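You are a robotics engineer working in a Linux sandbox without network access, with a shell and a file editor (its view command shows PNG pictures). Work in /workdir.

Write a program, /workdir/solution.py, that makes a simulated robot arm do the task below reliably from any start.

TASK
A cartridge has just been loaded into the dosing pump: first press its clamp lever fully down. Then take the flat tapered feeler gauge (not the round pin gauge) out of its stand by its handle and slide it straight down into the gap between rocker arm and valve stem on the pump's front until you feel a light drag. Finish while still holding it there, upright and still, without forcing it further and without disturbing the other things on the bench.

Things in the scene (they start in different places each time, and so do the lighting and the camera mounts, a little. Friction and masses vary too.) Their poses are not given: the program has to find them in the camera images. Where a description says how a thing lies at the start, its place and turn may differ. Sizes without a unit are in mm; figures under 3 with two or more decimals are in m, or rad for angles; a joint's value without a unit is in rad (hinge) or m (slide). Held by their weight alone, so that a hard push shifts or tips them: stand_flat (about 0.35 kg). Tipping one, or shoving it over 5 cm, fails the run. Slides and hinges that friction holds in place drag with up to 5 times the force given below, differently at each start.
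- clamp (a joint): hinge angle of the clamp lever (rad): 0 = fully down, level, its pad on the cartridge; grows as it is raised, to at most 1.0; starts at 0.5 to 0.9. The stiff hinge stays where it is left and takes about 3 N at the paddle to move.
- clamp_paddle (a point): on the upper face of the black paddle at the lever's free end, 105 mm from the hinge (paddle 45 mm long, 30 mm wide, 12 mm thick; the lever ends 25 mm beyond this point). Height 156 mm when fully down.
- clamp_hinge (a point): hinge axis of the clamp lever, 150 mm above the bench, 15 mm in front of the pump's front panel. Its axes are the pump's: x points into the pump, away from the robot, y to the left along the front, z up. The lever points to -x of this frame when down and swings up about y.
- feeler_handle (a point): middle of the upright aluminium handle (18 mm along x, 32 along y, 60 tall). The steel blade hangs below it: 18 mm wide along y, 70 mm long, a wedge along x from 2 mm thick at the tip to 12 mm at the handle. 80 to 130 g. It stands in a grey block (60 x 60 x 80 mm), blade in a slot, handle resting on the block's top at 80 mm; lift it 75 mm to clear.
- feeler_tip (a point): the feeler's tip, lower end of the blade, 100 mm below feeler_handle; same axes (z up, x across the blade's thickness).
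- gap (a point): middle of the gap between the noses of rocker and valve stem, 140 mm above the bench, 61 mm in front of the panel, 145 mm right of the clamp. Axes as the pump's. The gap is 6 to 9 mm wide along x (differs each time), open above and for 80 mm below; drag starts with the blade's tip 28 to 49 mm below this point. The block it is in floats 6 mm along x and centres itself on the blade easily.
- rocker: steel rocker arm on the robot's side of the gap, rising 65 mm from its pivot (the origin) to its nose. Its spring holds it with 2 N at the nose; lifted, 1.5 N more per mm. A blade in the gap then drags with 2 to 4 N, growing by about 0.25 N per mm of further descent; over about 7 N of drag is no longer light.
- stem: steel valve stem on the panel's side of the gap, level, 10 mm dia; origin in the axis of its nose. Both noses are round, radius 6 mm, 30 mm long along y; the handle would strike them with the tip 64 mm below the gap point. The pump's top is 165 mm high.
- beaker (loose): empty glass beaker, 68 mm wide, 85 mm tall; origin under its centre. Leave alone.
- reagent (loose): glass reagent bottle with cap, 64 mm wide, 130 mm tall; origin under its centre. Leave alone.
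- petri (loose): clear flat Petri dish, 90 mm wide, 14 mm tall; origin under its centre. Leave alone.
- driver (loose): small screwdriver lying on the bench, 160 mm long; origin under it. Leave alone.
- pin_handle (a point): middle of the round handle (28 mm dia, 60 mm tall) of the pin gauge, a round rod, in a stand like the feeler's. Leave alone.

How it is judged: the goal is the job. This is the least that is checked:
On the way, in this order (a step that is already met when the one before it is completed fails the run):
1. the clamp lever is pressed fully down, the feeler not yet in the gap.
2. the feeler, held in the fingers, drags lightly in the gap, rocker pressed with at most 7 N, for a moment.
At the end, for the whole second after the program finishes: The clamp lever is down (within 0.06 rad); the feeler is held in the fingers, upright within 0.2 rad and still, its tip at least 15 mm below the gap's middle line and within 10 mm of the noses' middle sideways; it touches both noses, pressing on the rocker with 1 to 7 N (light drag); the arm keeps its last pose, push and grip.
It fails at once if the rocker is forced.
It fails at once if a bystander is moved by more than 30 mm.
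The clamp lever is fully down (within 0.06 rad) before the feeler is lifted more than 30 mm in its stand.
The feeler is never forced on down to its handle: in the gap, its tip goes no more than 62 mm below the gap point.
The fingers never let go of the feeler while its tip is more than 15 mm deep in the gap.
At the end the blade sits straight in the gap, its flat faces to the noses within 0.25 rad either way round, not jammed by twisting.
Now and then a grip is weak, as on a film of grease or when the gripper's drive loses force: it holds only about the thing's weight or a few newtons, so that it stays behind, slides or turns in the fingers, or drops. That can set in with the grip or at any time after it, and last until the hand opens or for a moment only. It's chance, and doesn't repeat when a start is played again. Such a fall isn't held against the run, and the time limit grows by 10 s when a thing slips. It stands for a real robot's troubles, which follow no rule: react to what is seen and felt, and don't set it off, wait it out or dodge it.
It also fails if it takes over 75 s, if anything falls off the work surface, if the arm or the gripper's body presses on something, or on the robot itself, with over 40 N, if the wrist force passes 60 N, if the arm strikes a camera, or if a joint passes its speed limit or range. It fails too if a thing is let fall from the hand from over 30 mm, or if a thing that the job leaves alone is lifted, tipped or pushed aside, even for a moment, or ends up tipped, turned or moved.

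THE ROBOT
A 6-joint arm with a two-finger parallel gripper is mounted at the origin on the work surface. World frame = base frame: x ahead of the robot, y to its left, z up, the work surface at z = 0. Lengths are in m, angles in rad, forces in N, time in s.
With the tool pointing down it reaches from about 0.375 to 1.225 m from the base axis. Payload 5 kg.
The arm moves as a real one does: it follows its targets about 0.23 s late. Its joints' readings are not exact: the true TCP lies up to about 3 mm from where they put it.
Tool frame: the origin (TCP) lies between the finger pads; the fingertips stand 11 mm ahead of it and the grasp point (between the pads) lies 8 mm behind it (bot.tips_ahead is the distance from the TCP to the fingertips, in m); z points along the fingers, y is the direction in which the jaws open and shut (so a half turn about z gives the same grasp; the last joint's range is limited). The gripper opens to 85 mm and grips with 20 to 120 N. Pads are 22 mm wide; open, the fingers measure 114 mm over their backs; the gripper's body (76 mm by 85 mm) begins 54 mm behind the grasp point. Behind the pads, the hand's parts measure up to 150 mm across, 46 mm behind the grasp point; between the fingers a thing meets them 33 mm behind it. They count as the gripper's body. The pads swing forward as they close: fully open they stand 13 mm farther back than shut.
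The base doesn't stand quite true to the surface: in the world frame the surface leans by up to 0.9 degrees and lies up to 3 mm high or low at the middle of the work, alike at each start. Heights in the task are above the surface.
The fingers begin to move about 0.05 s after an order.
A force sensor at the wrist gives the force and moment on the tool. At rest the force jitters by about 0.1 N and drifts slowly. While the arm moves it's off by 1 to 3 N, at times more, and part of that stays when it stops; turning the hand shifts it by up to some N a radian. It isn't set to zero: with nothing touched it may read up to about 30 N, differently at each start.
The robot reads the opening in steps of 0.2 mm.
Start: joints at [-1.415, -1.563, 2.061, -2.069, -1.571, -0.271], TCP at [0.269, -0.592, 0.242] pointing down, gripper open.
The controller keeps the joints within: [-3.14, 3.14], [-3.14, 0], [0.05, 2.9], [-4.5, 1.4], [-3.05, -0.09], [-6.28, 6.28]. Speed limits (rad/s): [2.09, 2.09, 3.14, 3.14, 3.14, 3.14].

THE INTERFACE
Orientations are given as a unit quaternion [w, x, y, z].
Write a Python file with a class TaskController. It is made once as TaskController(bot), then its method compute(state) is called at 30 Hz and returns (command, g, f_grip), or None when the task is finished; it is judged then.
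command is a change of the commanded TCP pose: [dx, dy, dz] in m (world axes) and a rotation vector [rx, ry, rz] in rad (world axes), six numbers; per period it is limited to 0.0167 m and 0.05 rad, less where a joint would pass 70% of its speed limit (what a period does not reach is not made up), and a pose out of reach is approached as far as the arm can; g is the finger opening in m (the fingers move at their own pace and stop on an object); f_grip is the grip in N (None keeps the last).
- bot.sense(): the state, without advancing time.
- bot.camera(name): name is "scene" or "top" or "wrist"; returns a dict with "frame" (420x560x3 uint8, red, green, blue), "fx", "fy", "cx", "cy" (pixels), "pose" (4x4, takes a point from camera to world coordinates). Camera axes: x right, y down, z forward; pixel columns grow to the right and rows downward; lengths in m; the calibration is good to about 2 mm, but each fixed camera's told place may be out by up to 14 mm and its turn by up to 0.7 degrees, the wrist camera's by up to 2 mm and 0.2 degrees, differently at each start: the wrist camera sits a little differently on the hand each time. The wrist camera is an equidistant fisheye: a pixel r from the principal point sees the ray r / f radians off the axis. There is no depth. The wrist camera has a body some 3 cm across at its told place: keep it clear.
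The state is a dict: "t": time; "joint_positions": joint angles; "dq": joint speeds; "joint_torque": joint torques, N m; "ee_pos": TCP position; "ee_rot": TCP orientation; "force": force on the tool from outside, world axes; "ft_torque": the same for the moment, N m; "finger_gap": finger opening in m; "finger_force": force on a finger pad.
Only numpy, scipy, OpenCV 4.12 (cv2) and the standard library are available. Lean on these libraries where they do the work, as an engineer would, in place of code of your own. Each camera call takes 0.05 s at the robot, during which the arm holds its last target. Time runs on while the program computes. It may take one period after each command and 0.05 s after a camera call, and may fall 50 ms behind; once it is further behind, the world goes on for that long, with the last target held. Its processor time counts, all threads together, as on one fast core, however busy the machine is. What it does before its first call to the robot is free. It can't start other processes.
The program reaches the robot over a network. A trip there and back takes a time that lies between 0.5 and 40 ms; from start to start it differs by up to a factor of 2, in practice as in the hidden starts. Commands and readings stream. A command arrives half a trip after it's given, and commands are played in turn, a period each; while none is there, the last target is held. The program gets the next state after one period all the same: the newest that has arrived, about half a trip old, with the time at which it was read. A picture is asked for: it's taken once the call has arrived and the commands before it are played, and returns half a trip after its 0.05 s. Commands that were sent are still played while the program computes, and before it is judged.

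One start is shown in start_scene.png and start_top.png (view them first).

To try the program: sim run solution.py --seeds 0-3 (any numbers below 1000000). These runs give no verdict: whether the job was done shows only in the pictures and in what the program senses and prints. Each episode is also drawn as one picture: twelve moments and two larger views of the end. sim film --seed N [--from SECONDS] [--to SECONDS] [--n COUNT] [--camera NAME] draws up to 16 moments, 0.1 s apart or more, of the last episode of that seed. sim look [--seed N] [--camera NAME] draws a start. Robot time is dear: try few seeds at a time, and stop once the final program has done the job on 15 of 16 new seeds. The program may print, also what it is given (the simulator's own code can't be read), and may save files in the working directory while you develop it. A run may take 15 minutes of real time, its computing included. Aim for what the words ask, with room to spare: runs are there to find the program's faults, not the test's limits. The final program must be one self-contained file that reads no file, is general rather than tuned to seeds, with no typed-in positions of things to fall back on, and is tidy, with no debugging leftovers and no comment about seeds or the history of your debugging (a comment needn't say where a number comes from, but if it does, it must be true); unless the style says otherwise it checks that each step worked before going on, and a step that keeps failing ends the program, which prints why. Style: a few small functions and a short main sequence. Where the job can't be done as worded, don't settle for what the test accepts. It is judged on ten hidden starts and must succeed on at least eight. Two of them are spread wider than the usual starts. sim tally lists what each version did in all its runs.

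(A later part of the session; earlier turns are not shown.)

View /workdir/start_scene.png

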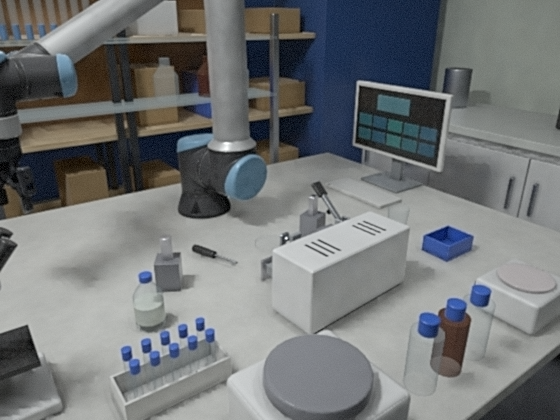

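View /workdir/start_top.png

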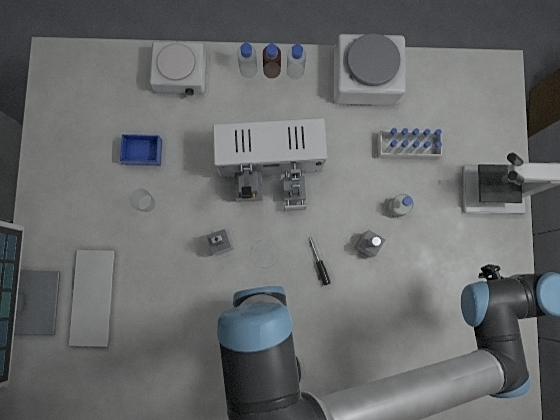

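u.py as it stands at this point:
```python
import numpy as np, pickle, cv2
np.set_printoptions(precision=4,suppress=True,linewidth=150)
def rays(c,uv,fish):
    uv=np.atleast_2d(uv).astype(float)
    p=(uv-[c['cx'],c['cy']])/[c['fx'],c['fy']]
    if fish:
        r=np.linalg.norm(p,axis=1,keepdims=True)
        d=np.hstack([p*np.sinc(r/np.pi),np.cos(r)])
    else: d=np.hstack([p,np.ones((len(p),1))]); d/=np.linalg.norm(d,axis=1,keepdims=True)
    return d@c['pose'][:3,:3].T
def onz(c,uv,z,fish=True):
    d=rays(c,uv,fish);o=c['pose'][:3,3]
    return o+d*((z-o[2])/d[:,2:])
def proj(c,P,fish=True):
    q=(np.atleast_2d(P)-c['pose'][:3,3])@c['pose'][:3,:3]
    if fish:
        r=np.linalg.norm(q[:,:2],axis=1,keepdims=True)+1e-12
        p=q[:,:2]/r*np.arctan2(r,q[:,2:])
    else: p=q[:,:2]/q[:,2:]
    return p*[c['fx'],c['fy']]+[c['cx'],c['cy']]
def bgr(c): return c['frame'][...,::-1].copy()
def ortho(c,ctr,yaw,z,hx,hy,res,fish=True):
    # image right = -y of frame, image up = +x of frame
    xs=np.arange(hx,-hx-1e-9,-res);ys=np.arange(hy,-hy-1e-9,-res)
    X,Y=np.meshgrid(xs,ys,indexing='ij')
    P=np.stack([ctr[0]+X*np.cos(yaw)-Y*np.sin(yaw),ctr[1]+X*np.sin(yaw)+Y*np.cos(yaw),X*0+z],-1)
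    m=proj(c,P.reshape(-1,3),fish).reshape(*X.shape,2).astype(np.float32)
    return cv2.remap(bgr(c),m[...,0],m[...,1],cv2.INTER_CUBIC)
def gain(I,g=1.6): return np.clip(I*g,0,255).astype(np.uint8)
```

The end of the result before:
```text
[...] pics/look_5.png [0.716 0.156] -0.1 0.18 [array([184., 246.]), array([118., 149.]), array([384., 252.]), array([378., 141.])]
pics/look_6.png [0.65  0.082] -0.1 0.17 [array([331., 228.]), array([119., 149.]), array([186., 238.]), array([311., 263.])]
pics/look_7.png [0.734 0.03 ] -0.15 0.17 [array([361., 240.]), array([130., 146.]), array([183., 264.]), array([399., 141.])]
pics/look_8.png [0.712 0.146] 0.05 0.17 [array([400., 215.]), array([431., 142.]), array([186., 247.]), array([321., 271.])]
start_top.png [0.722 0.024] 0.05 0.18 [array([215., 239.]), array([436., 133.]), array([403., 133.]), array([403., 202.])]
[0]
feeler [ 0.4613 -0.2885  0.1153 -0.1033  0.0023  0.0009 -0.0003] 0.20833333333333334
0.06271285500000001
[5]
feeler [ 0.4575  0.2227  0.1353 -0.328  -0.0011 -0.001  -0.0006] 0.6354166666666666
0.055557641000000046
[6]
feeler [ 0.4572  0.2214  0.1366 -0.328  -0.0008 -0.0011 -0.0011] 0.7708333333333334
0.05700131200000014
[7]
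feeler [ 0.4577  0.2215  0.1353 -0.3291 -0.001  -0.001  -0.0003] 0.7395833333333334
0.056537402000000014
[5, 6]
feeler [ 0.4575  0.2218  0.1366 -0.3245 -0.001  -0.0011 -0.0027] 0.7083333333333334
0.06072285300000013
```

```bash
cd /workdir; cat > ctl.py <<'E'


# ---------------------------------------------------------------- the arm

RATE = 30
TRAVEL = 0.30


def hand_down(position, yaw):
    return pose(position, (0, 0, yaw)) @ pose(rotvec=(np.pi, 0, 0))


class Arm:
    def __init__(self, bot):
        self.bot = bot
        self.history = deque(maxlen=RATE)
        self.update(bot.sense())
        self.target = self.tool
        self.opening, self.grip = 0.085, 40.0

    def update(self, state):
        self.state = state
        self.history.append(np.array(state["force"]))
        self.tool = pose(state["ee_pos"], Rotation.from_quat(state["ee_rot"], scalar_first=True).as_rotvec())

    def force(self, count):
        return np.mean(list(self.history)[-count:], axis=0)

    def look(self, name="wrist"):
        return View(self.bot.camera(name), name == "wrist")

    def step(self, target):
        turn = Rotation.from_matrix(target[:3, :3] @ self.target[:3, :3].T).as_rotvec()
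        command = np.r_[target[:3, 3] - self.target[:3, 3], turn]
        self.target = target
        return command, self.opening, self.grip

    def wait(self, seconds):
        for _ in range(round(seconds * RATE)):
            yield self.step(self.target)

    def move(self, goal, speed=0.3, settle=0.5):
        start = self.target
        shift = goal[:3, 3] - start[:3, 3]
        turn = Rotation.from_matrix(goal[:3, :3] @ start[:3, :3].T).as_rotvec()
        count = int(RATE * max(1.5 * np.linalg.norm(shift) / speed, 1.5 * np.linalg.norm(turn) / 1.2, 0.4))
        for u in np.arange(1, count + 1) / count:
            u = u * u * (3 - 2 * u)
            target = pose(start[:3, 3] + u * shift, u * turn)
            target[:3, :3] = target[:3, :3] @ start[:3, :3]
            yield self.step(target)
        yield from self.wait(settle)


def main(arm):
    top = arm.look("top")
    pump = spot_pump(top, (.72, 0), .4, np.arange(-.7, .71, .05))
    places = spot_stands(top, pump, arm.tool[:3, 3])
    yaw = yaw_of(pump) - np.pi / 2
    yield from arm.move(pose((0, 0, .07)) @ arm.target, settle=0)
    yield from arm.move(hand_down(apply(pump, (-.03, .10, .31)), yaw))
    pump = measure_pump(arm.look(), pump)
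    print(pump[:3, 3], yaw_of(pump))
    yaw = yaw_of(pump) - np.pi / 2
    yield from arm.move(hand_down(apply(pump, GAP + (0, .03, .12)), yaw))
    arm.look()
    yield from arm.move(hand_down(apply(pump, GAP + (0, .03, .17)), yaw), settle=0)
    arm.opening = 0
    def at(a):
        return hand_down(apply(pump, HINGE + (-.112 * np.cos(a) + .006 * np.sin(a) + .007, 0, .112 * np.sin(a) + .006 * np.cos(a) + .011)), yaw)
    yield from arm.move(pose((0, 0, .04)) @ at(1.05))
    arm.look()
    yield from arm.move(at(1.05))
    f0 = arm.force(6)
    a = 1.05
    while a > -.06 and (arm.force(1) - f0)[2] < 22:
        a -= (.4 if a > .12 else .06) / RATE
        yield arm.step(at(a))
    print('stop', a, arm.force(1) - f0)
    yield from arm.move(pose((0, 0, .01)) @ arm.target, settle=0)
    yield from arm.move(pose((0, 0, .05)) @ arm.target)
    arm.look()
    arm.opening = .05
    yield from arm.move(pose((0, 0, .02)) @ arm.target, settle=0)
    yield from arm.move(hand_down((places[0][0], places[0][1] + .084, .22), -np.pi / 2))
    v = arm.look()
    f = measure_feeler([v], places[0], DOT_HEIGHT + pump[2, 3])
    fy = yaw_of(f) - np.pi / 2
    yield from arm.move(hand_down(f[:3, 3] + (0, 0, .04), fy))
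    f = measure_feeler([v, arm.look()], f[:2, 3], f[2, 3])
    fy = yaw_of(f) - np.pi / 2
    yield from arm.move(hand_down(f[:3, 3] - (0, 0, .028), fy), .1)
    arm.look()
    arm.opening, arm.grip = 0, 80
    yield from arm.wait(.8)
    arm.look()
    print(arm.state)
    yield from arm.move(pose((0, 0, .10)) @ arm.target, .12)
    arm.look()
    yield from arm.move(pose((0, 0, .07)) @ arm.target, .2, 0)
    yield from arm.move(hand_down(apply(pump, GAP + (0, 0, .102 + .035)), yaw), .2)
    arm.look()
    yield from arm.move(hand_down(apply(pump, GAP + (0, 0, .102 + .012)), yaw), .1)
    arm.look()
    f0 = arm.force(6)
    d = -.012
    while d < .056 and (arm.force(2) - f0)[2] < 4.5:
        d += .010 / RATE
        yield arm.step(hand_down(apply(pump, GAP + (0, 0, .102 - d)), yaw))
    yield from arm.wait(1.5)
    print(d)
    arm.look()


class TaskController:
    def __init__(self, bot):
        self.arm = Arm(bot)
        self.job = main(self.arm)

    def compute(self, state):
        self.arm.update(state)
        try:
            return next(self.job, None)
        except Failure as failure:
            print(f"Stopped: {failure}")
            return None
E
cat > dbg.py <<'E'


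import pickle as _pk, traceback as _tb
np.set_printoptions(precision=4,suppress=True,linewidth=150)
_TC=TaskController
class _Bot:
    def __init__(s,b): s.b=b; s.pics=[]; s.tips_ahead=b.tips_ahead
    def sense(s): return s.b.sense()
    def camera(s,n):
        c=s.b.camera(n); s.pics.append(dict(c,name=n,st=s.b.sense())); return c
class TaskController:
    def __init__(s,bot):
        s.b=_Bot(bot); s.c=_TC(s.b); s.log=[]
    def compute(s,st):
        try: r=s.c.compute(st)
        except Exception: print(_tb.format_exc()); r=None
        s.log.append((st,s.c.arm.target.copy()))
        if r is None:
            import os
            n=len(os.listdir('data')); _pk.dump((s.b.pics,s.log),open(f'data/r{n}.pkl','wb')); print('saved',n)
        return r
E
cat vis.py ctl.py dbg.py > dev.py; sim run dev.py --seeds 1-3
```

```text
seed 1: ran (6.9 s, 0.26 s of it while the program computed)
  peaks (forces smoothed over 0.04 s; joint_speed as a share of its limit): {'wrist_N': 1.31, 'joint_speed': 0.29}
  printed:
    Stopped: the pump's vent slots do not fit the wrist picture
    saved 2
seed 2: ran (36.98 s, 0.35 s of it while the program computed)
  peaks (forces smoothed over 0.04 s; joint_speed as a share of its limit): {'wrist_N': 43.6, 'joint_speed': 0.31}
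  printed:
    [ 0.6382 -0.1308 -0.001 ] -0.17267960426734832
    stop -0.023333333333332235 [-14.3747   2.0747  23.6706]
    feeler [ 0.4411  0.2164  0.1358  0.0439 -0.002  -0.0004  0.0007] 0.6770833333333334
    feeler [ 0.4406  0.2168  0.1374  0.0465 -0.001  -0.0008 -0.0027] 0.78125
    {'t': 20.6917, 'joint_positions': array([ 0.0952, -1.6792,  2.4603, -2.3519, -1.5708,  1.6195]), 'dq': array([-0.0007,  0.0006,  0.0022,  0.0001, -0.0012, -0.0001]), 'joint_torque': array([ -0.2555, -22.8964, -34.6006,  -4.1649,  -0.017 ,  -0.0003]), 'ee_pos': array([0.4406, 0.2168, 0.1094]), 'ee_rot': array([-0.    ,  0.7233, -0.6905,  0.    ]), 'force': array([ -0.7675,  -3.3933, -13.523 ]), 'ft_torque': array([ 0.0276, -0.1495,  0.0589]), 'finger_force': 4.520535841584206, 'finger_gap': 0.017864}
    0.053333333333333253
    saved 4
seed 3: ran (35.21 s, 0.39 s of it while the program computed)
  peaks (forces smoothed over 0.04 s; joint_speed as a share of its limit): {'wrist_N': 44.98, 'joint_speed': 0.29}
  printed:
    [ 0.7602  0.0606 -0.0028] 0.024636004814470088
    stop -0.027333333333332238 [-17.2938  -3.2991  25.2018]
    feeler [ 0.4486 -0.2074  0.1402 -0.2708 -0.0003 -0.0002 -0.0003] 0.7395833333333334
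    feeler [ 0.4493 -0.2072  0.1415 -0.2729 -0.0007 -0.0006 -0.0009] 0.765625
    {'t': 21.3917, 'joint_positions': array([-0.7915, -1.6793,  2.4501, -2.3419, -1.5708,  1.0522]), 'dq': array([-0.002 , -0.0015, -0.0017,  0.0006, -0.0007,  0.0021]), 'joint_torque': array([  0.0796, -22.7397, -33.5684,  -3.9701,  -0.0337,   0.003 ]), 'ee_pos': array([ 0.4494, -0.2073,  0.1137]), 'ee_rot': array([ 0.    , -0.6044,  0.7967, -0.0001]), 'force': array([4.4711, 0.3631, 2.8791]), 'ft_torque': array([0.1768, 0.0261, 0.0303]), 'finger_force': 77.9821765422821, 'finger_gap': 0.017168}
    0.038666666666666676
    saved 3
seed 1 drawn, picture: /workdir/pics/film_5_1.png
seed 2 drawn, picture: /workdir/pics/film_5_2.png
seed 3 drawn, picture: /workdir/pics/film_5_3.png
3 run
```

```bash
cd /workdir; cat >> u.py <<'E'
def load(n): return pickle.load(open(f'data/r{n}.pkl','rb'))
def sheet(I,w=4,name='m.png'):
    I=list(I)
    while len(I)%w: I.append(I[0]*0)
    cv2.imwrite(name,np.vstack([np.hstack(I[i:i+w]) for i in range(0,len(I),w)]))
E
python3 -c "
from u import *
I=[bgr(load(2)[0][1])]
for n in (3,4): I+=[bgr(c) for c in load(n)[0][1:]]
sheet([gain(i,1.3) for i in I[:13]],4);sheet([gain(i,1.3) for i in I[13:]],4,'m2.png')"; python3 -c "import matplotlib"
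```

View /workdir/m.png

View /workdir/m2.png

```text
Traceback (most recent call last):
  File "<string>", line 1, in <module>
    import matplotlib
ModuleNotFoundError: No module named 'matplotlib'
```

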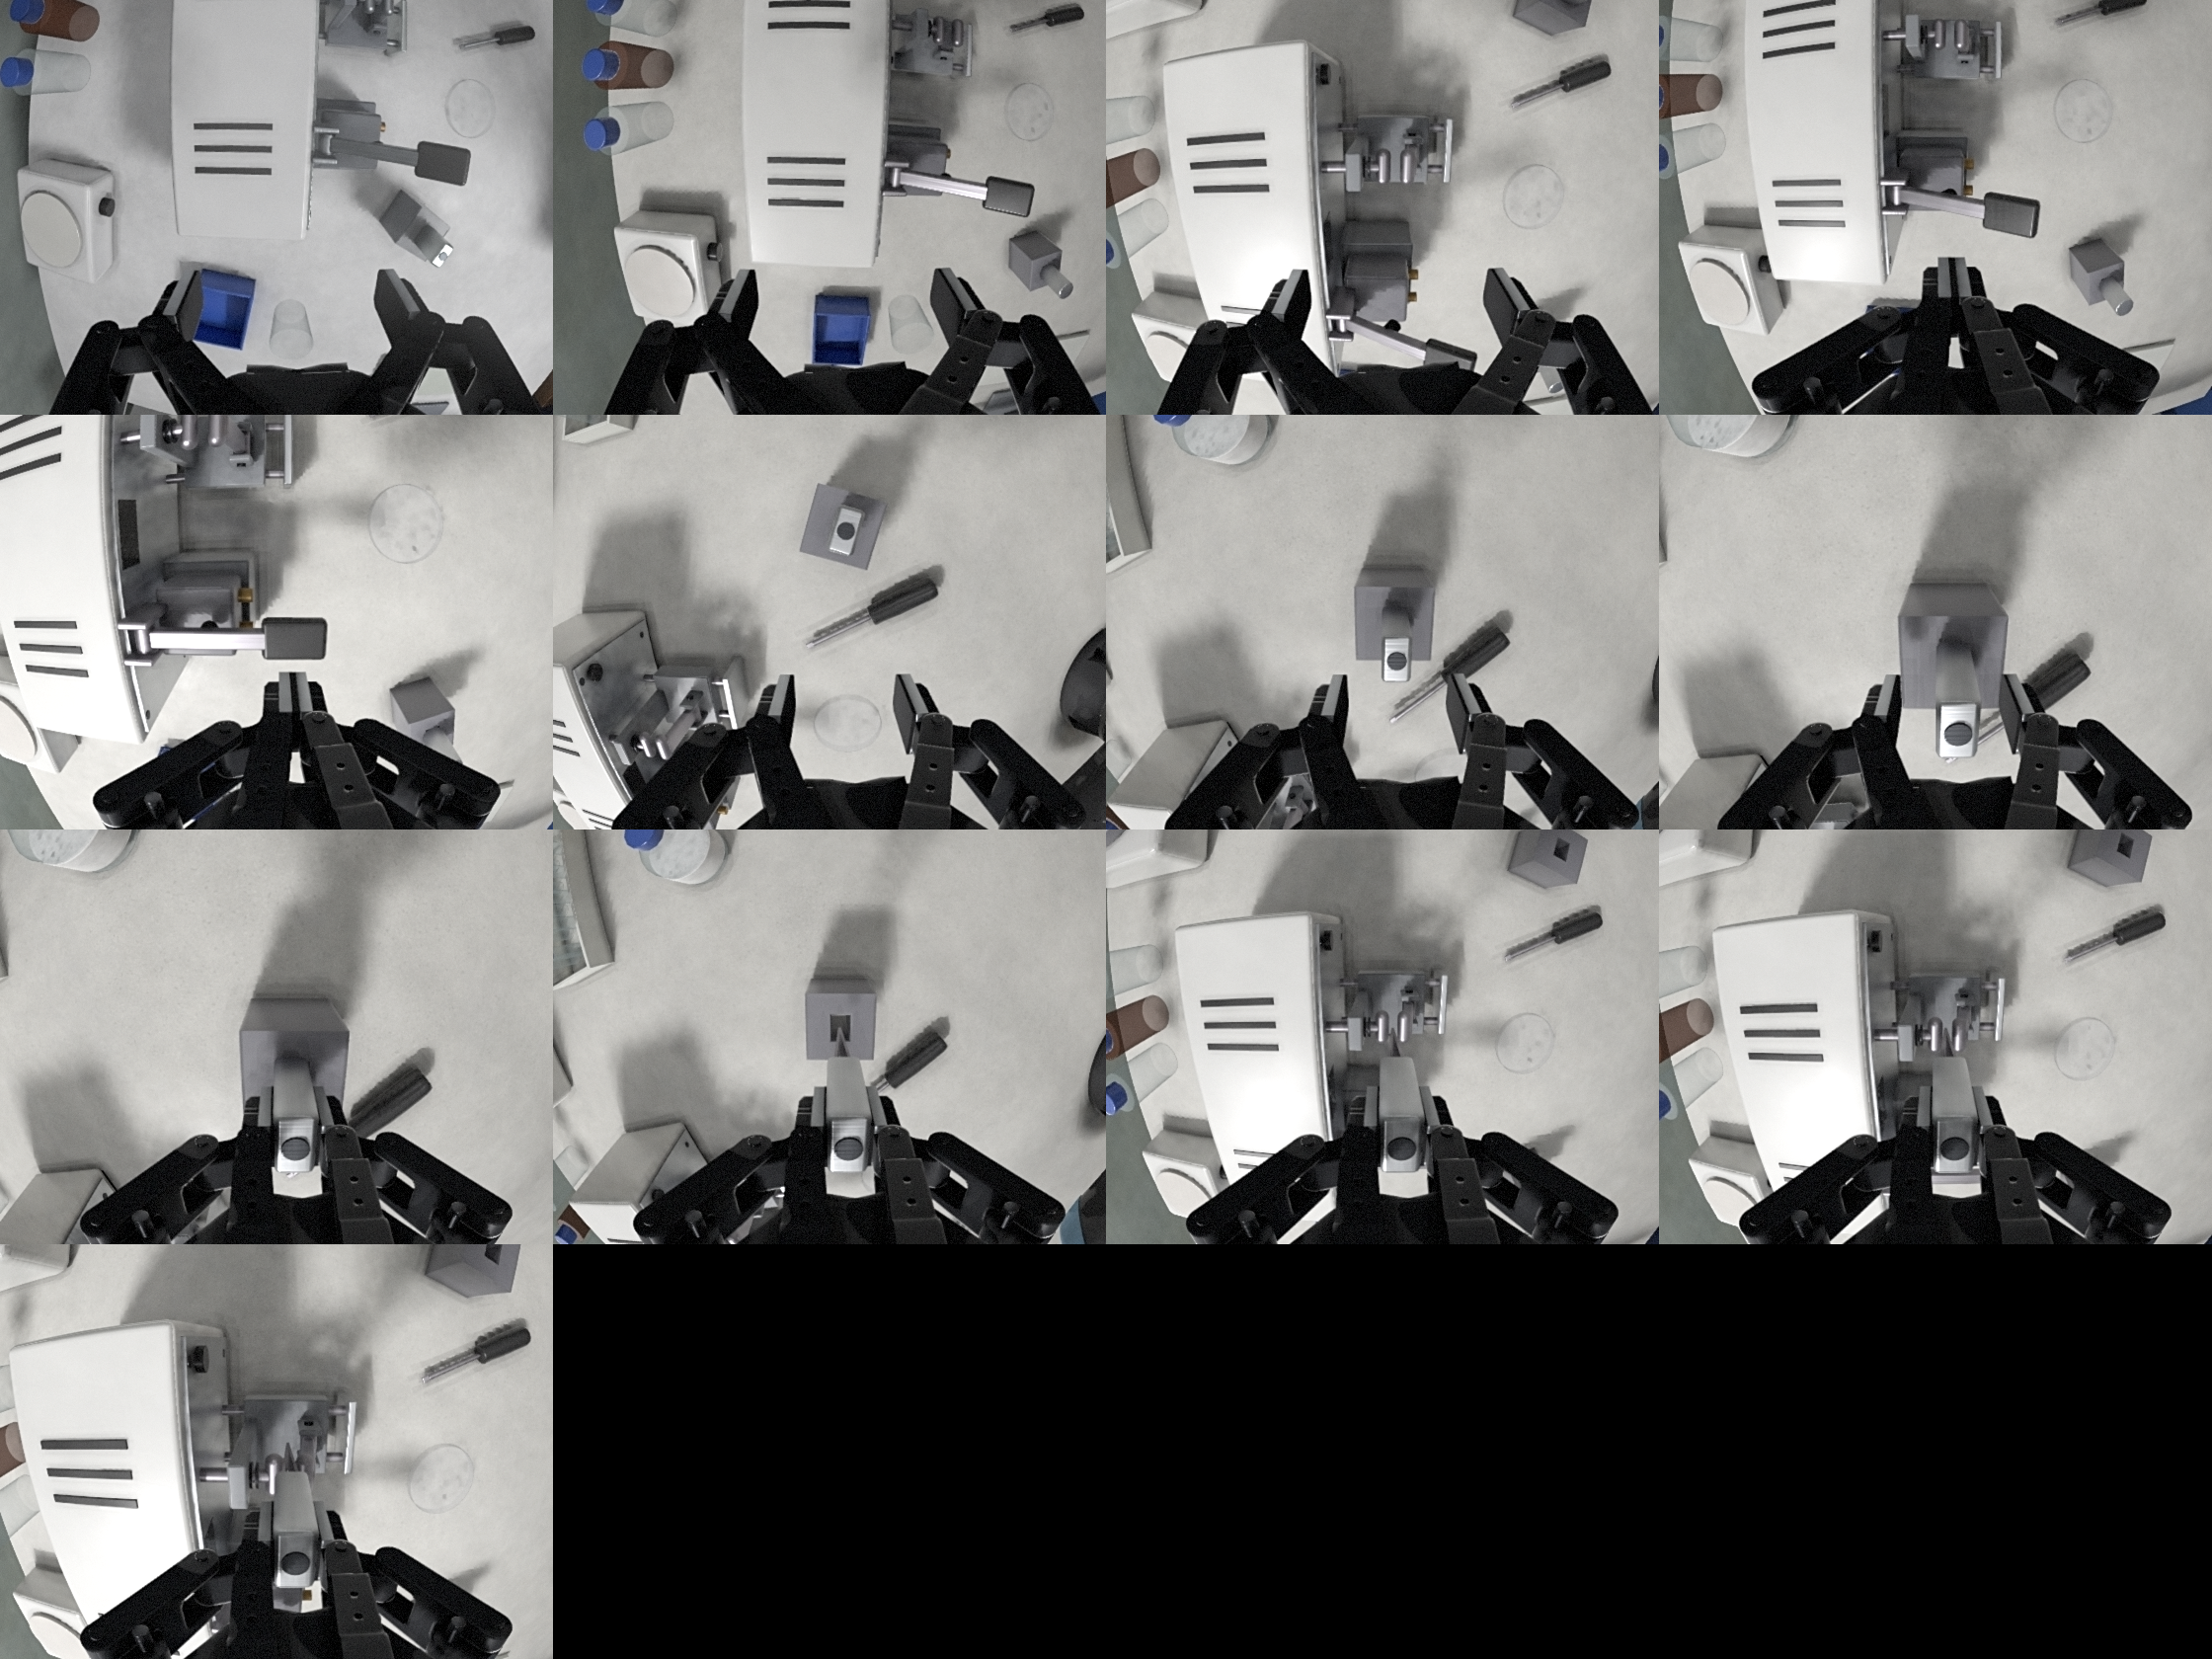

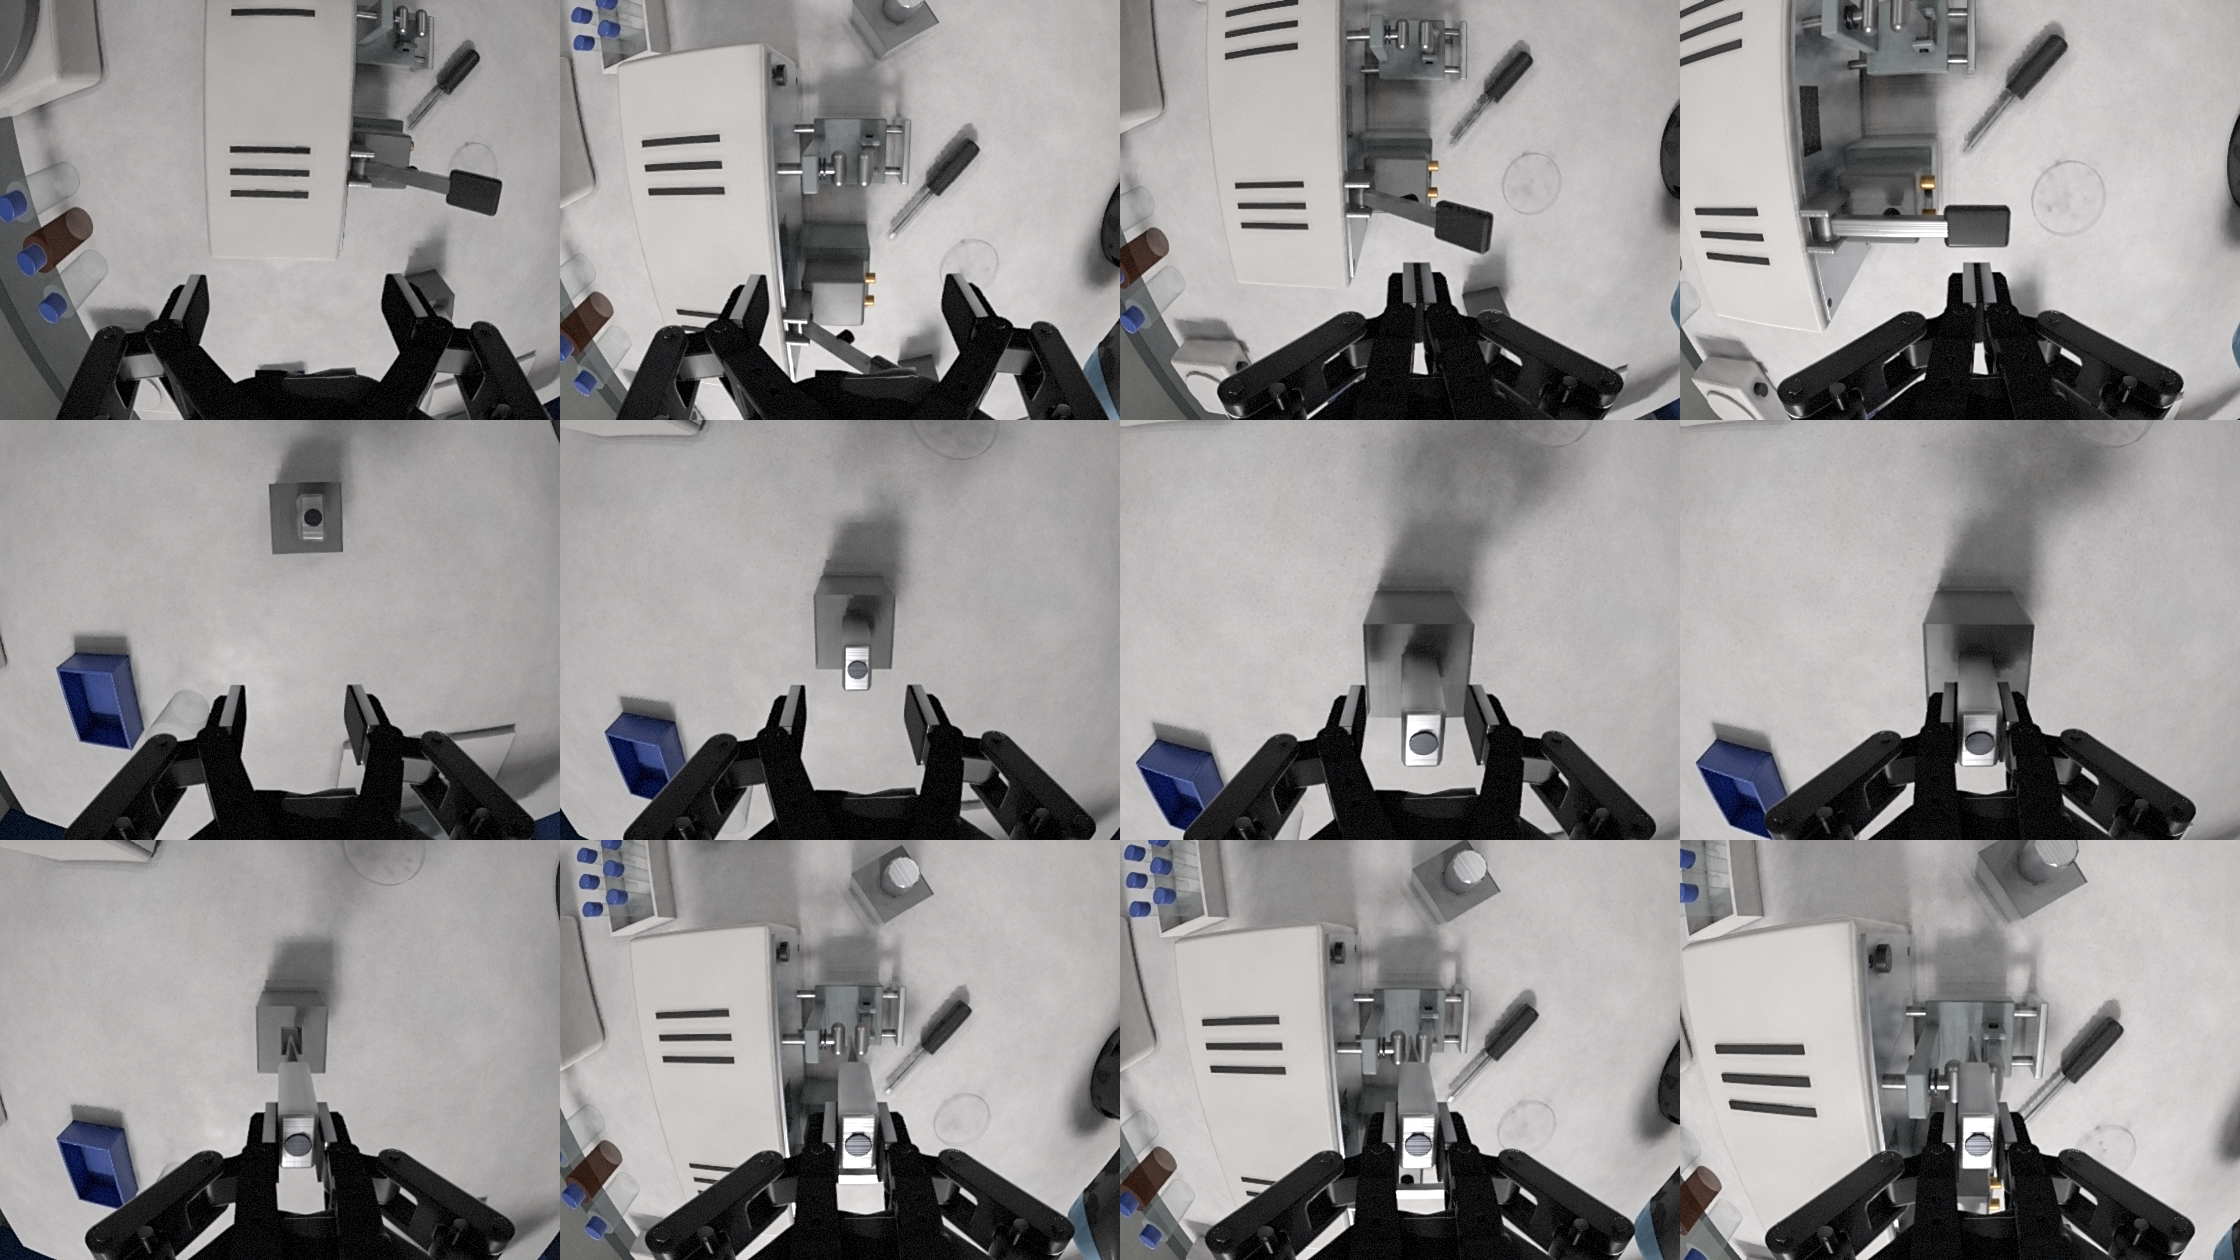

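```bash
cd /workdir; cat >> u.py <<'E'
def plot(t,Y,w=900,h=260,title='',step=None):
    I=np.full((h,w,3),255,np.uint8);Y=np.array(Y);lo,hi=Y.min(),Y.max()+1e-9
    step=step or 10**np.floor(np.log10((hi-lo)/2.5))
    fy=lambda y:h-15-(y-lo)/(hi-lo)*(h-30);fx=lambda x:40+(x-t[0])/(t[-1]-t[0])*(w-50)
    for y in np.arange(np.ceil(lo/step)*step,hi,step):
        cv2.line(I,(40,int(fy(y))),(w,int(fy(y))),(225,)*3);cv2.putText(I,f'{y:.3g}',(0,int(fy(y))+4),0,.35,(0,0,0))
    for x in range(int(t[0])+1,int(t[-1])+1):
        cv2.line(I,(int(fx(x)),0),(int(fx(x)),h),(225,)*3);cv2.putText(I,str(x),(int(fx(x)),h-3),0,.35,(0,0,0))
    for y,c in zip(Y,[(0,0,255),(0,160,0),(255,0,0),(0,0,0)]): cv2.polylines(I,[np.c_[fx(t),fy(y)].astype(np.int32)],False,c,1,cv2.LINE_AA)
    cv2.putText(I,title,(50,12),0,.45,(0,0,0));return I
def arr(L):
    g=lambda k:np.array([s[k] for s,_ in L])
    return g('t'),g('force'),g('ft_torque'),g('ee_pos'),np.array([T[:3,3] for _,T in L]),g('finger_force'),g('finger_gap')
E
python3 -c "
from u import *
I=[]
for a,b in ((8,15),(19,38)):
  C=[[],[]]
  for k,n in enumerate((3,4)):
    t,F,M,p,c,ff,fg=arr(load(n)[1]);m=(t>a)&(t<b)
    C[k]+=[plot(t[m],(F[m]-F[m][0]).T,title='F'),plot(t[m],[p[m,2]*1e3,c[m,2]*1e3],title='z',h=200)]
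    if a>10: C[k]+=[plot(t[m],(M[m]-M[m][0]).T,title='M'),plot(t[m],[ff[m],fg[m]*1e3],title='finger',h=200)]
    else:
      i=np.argmax(F[:,2]);print(np.c_[t,F-F[m][0],p[:,2]*1e3,c[:,2]*1e3][i-24:i+6:2])
  I.append(np.hstack([np.vstack(c) for c in C]))
cv2.imwrite('m.png',np.vstack(I))"
```

View /workdir/m.png

```text
[[ 13.5333  -6.6912  -5.0665   6.6465 167.3287 165.3701]
 [ 13.6     -6.5929  -5.157    6.3558 166.8821 164.9224]
 [ 13.6667  -6.2371  -4.7202   7.0671 166.4446 164.4745]
 [ 13.7333  -6.5288  -5.2331   7.1493 166.0062 164.0265]
 [ 13.8     -7.0348  -5.2739   7.4161 165.5428 163.5784]
 [ 13.8667  -6.549   -5.0076   6.9909 165.0995 163.1302]
 [ 13.9333  -6.6863  -4.8921   7.1336 164.6494 162.682 ]
 [ 14.      -6.7559  -4.4952   7.3924 164.2132 162.2337]
 [ 14.0667  -6.8624  -4.2845   7.2641 163.7609 161.7853]
 [ 14.1333 -11.0814  -4.3951  15.4988 163.4013 161.3369]
 [ 14.2    -16.6297  -4.44    23.9914 163.2296 161.3094]
 [ 14.2667 -22.168   -4.501   32.6202 163.0532 162.6751]
 [ 14.3333 -25.1838  -4.6144  37.4433 162.9634 164.8742]
 [ 14.4    -20.6932  -5.2149  29.0055 163.0813 167.3511]
 [ 14.4667  -8.7325  -4.6364   9.7458 163.4355 169.5501]]
[[ 12.5667  -0.9832  -3.0142   1.8208 169.6774 167.677 ]
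 [ 12.6333  -1.4607  -3.5157   2.2041 169.2313 167.2293]
 [ 12.7     -1.4793  -3.6505   2.706  168.7796 166.7815]
 [ 12.7667  -1.4915  -3.0405   2.4049 168.3478 166.3336]
 [ 12.8333  -1.4987  -2.4918   2.5185 167.8975 165.8857]
 [ 12.9     -1.8152  -2.7279   2.1931 167.4435 165.4376]
 [ 12.9667  -1.5798  -3.2245   2.4244 166.986  164.9894]
 [ 13.0333  -1.6221  -3.0048   2.0089 166.5528 164.5412]
 [ 13.1     -1.3436  -2.5878   2.3384 166.0746 164.0929]
 [ 13.1667  -7.2703  -1.0393  13.2786 165.7885 163.6445]
 [ 13.2333 -13.4526   1.3572  22.7697 165.6012 163.617 ]
 [ 13.3    -19.4674   3.5972  32.578  165.3969 164.9828]
 [ 13.3667 -23.1407   4.724   38.0815 165.2997 167.1818]
 [ 13.4333 -19.132    3.0806  29.9166 165.3957 169.6587]
 [ 13.5     -7.5077  -0.9701  10.0998 165.8178 171.8578]]
```

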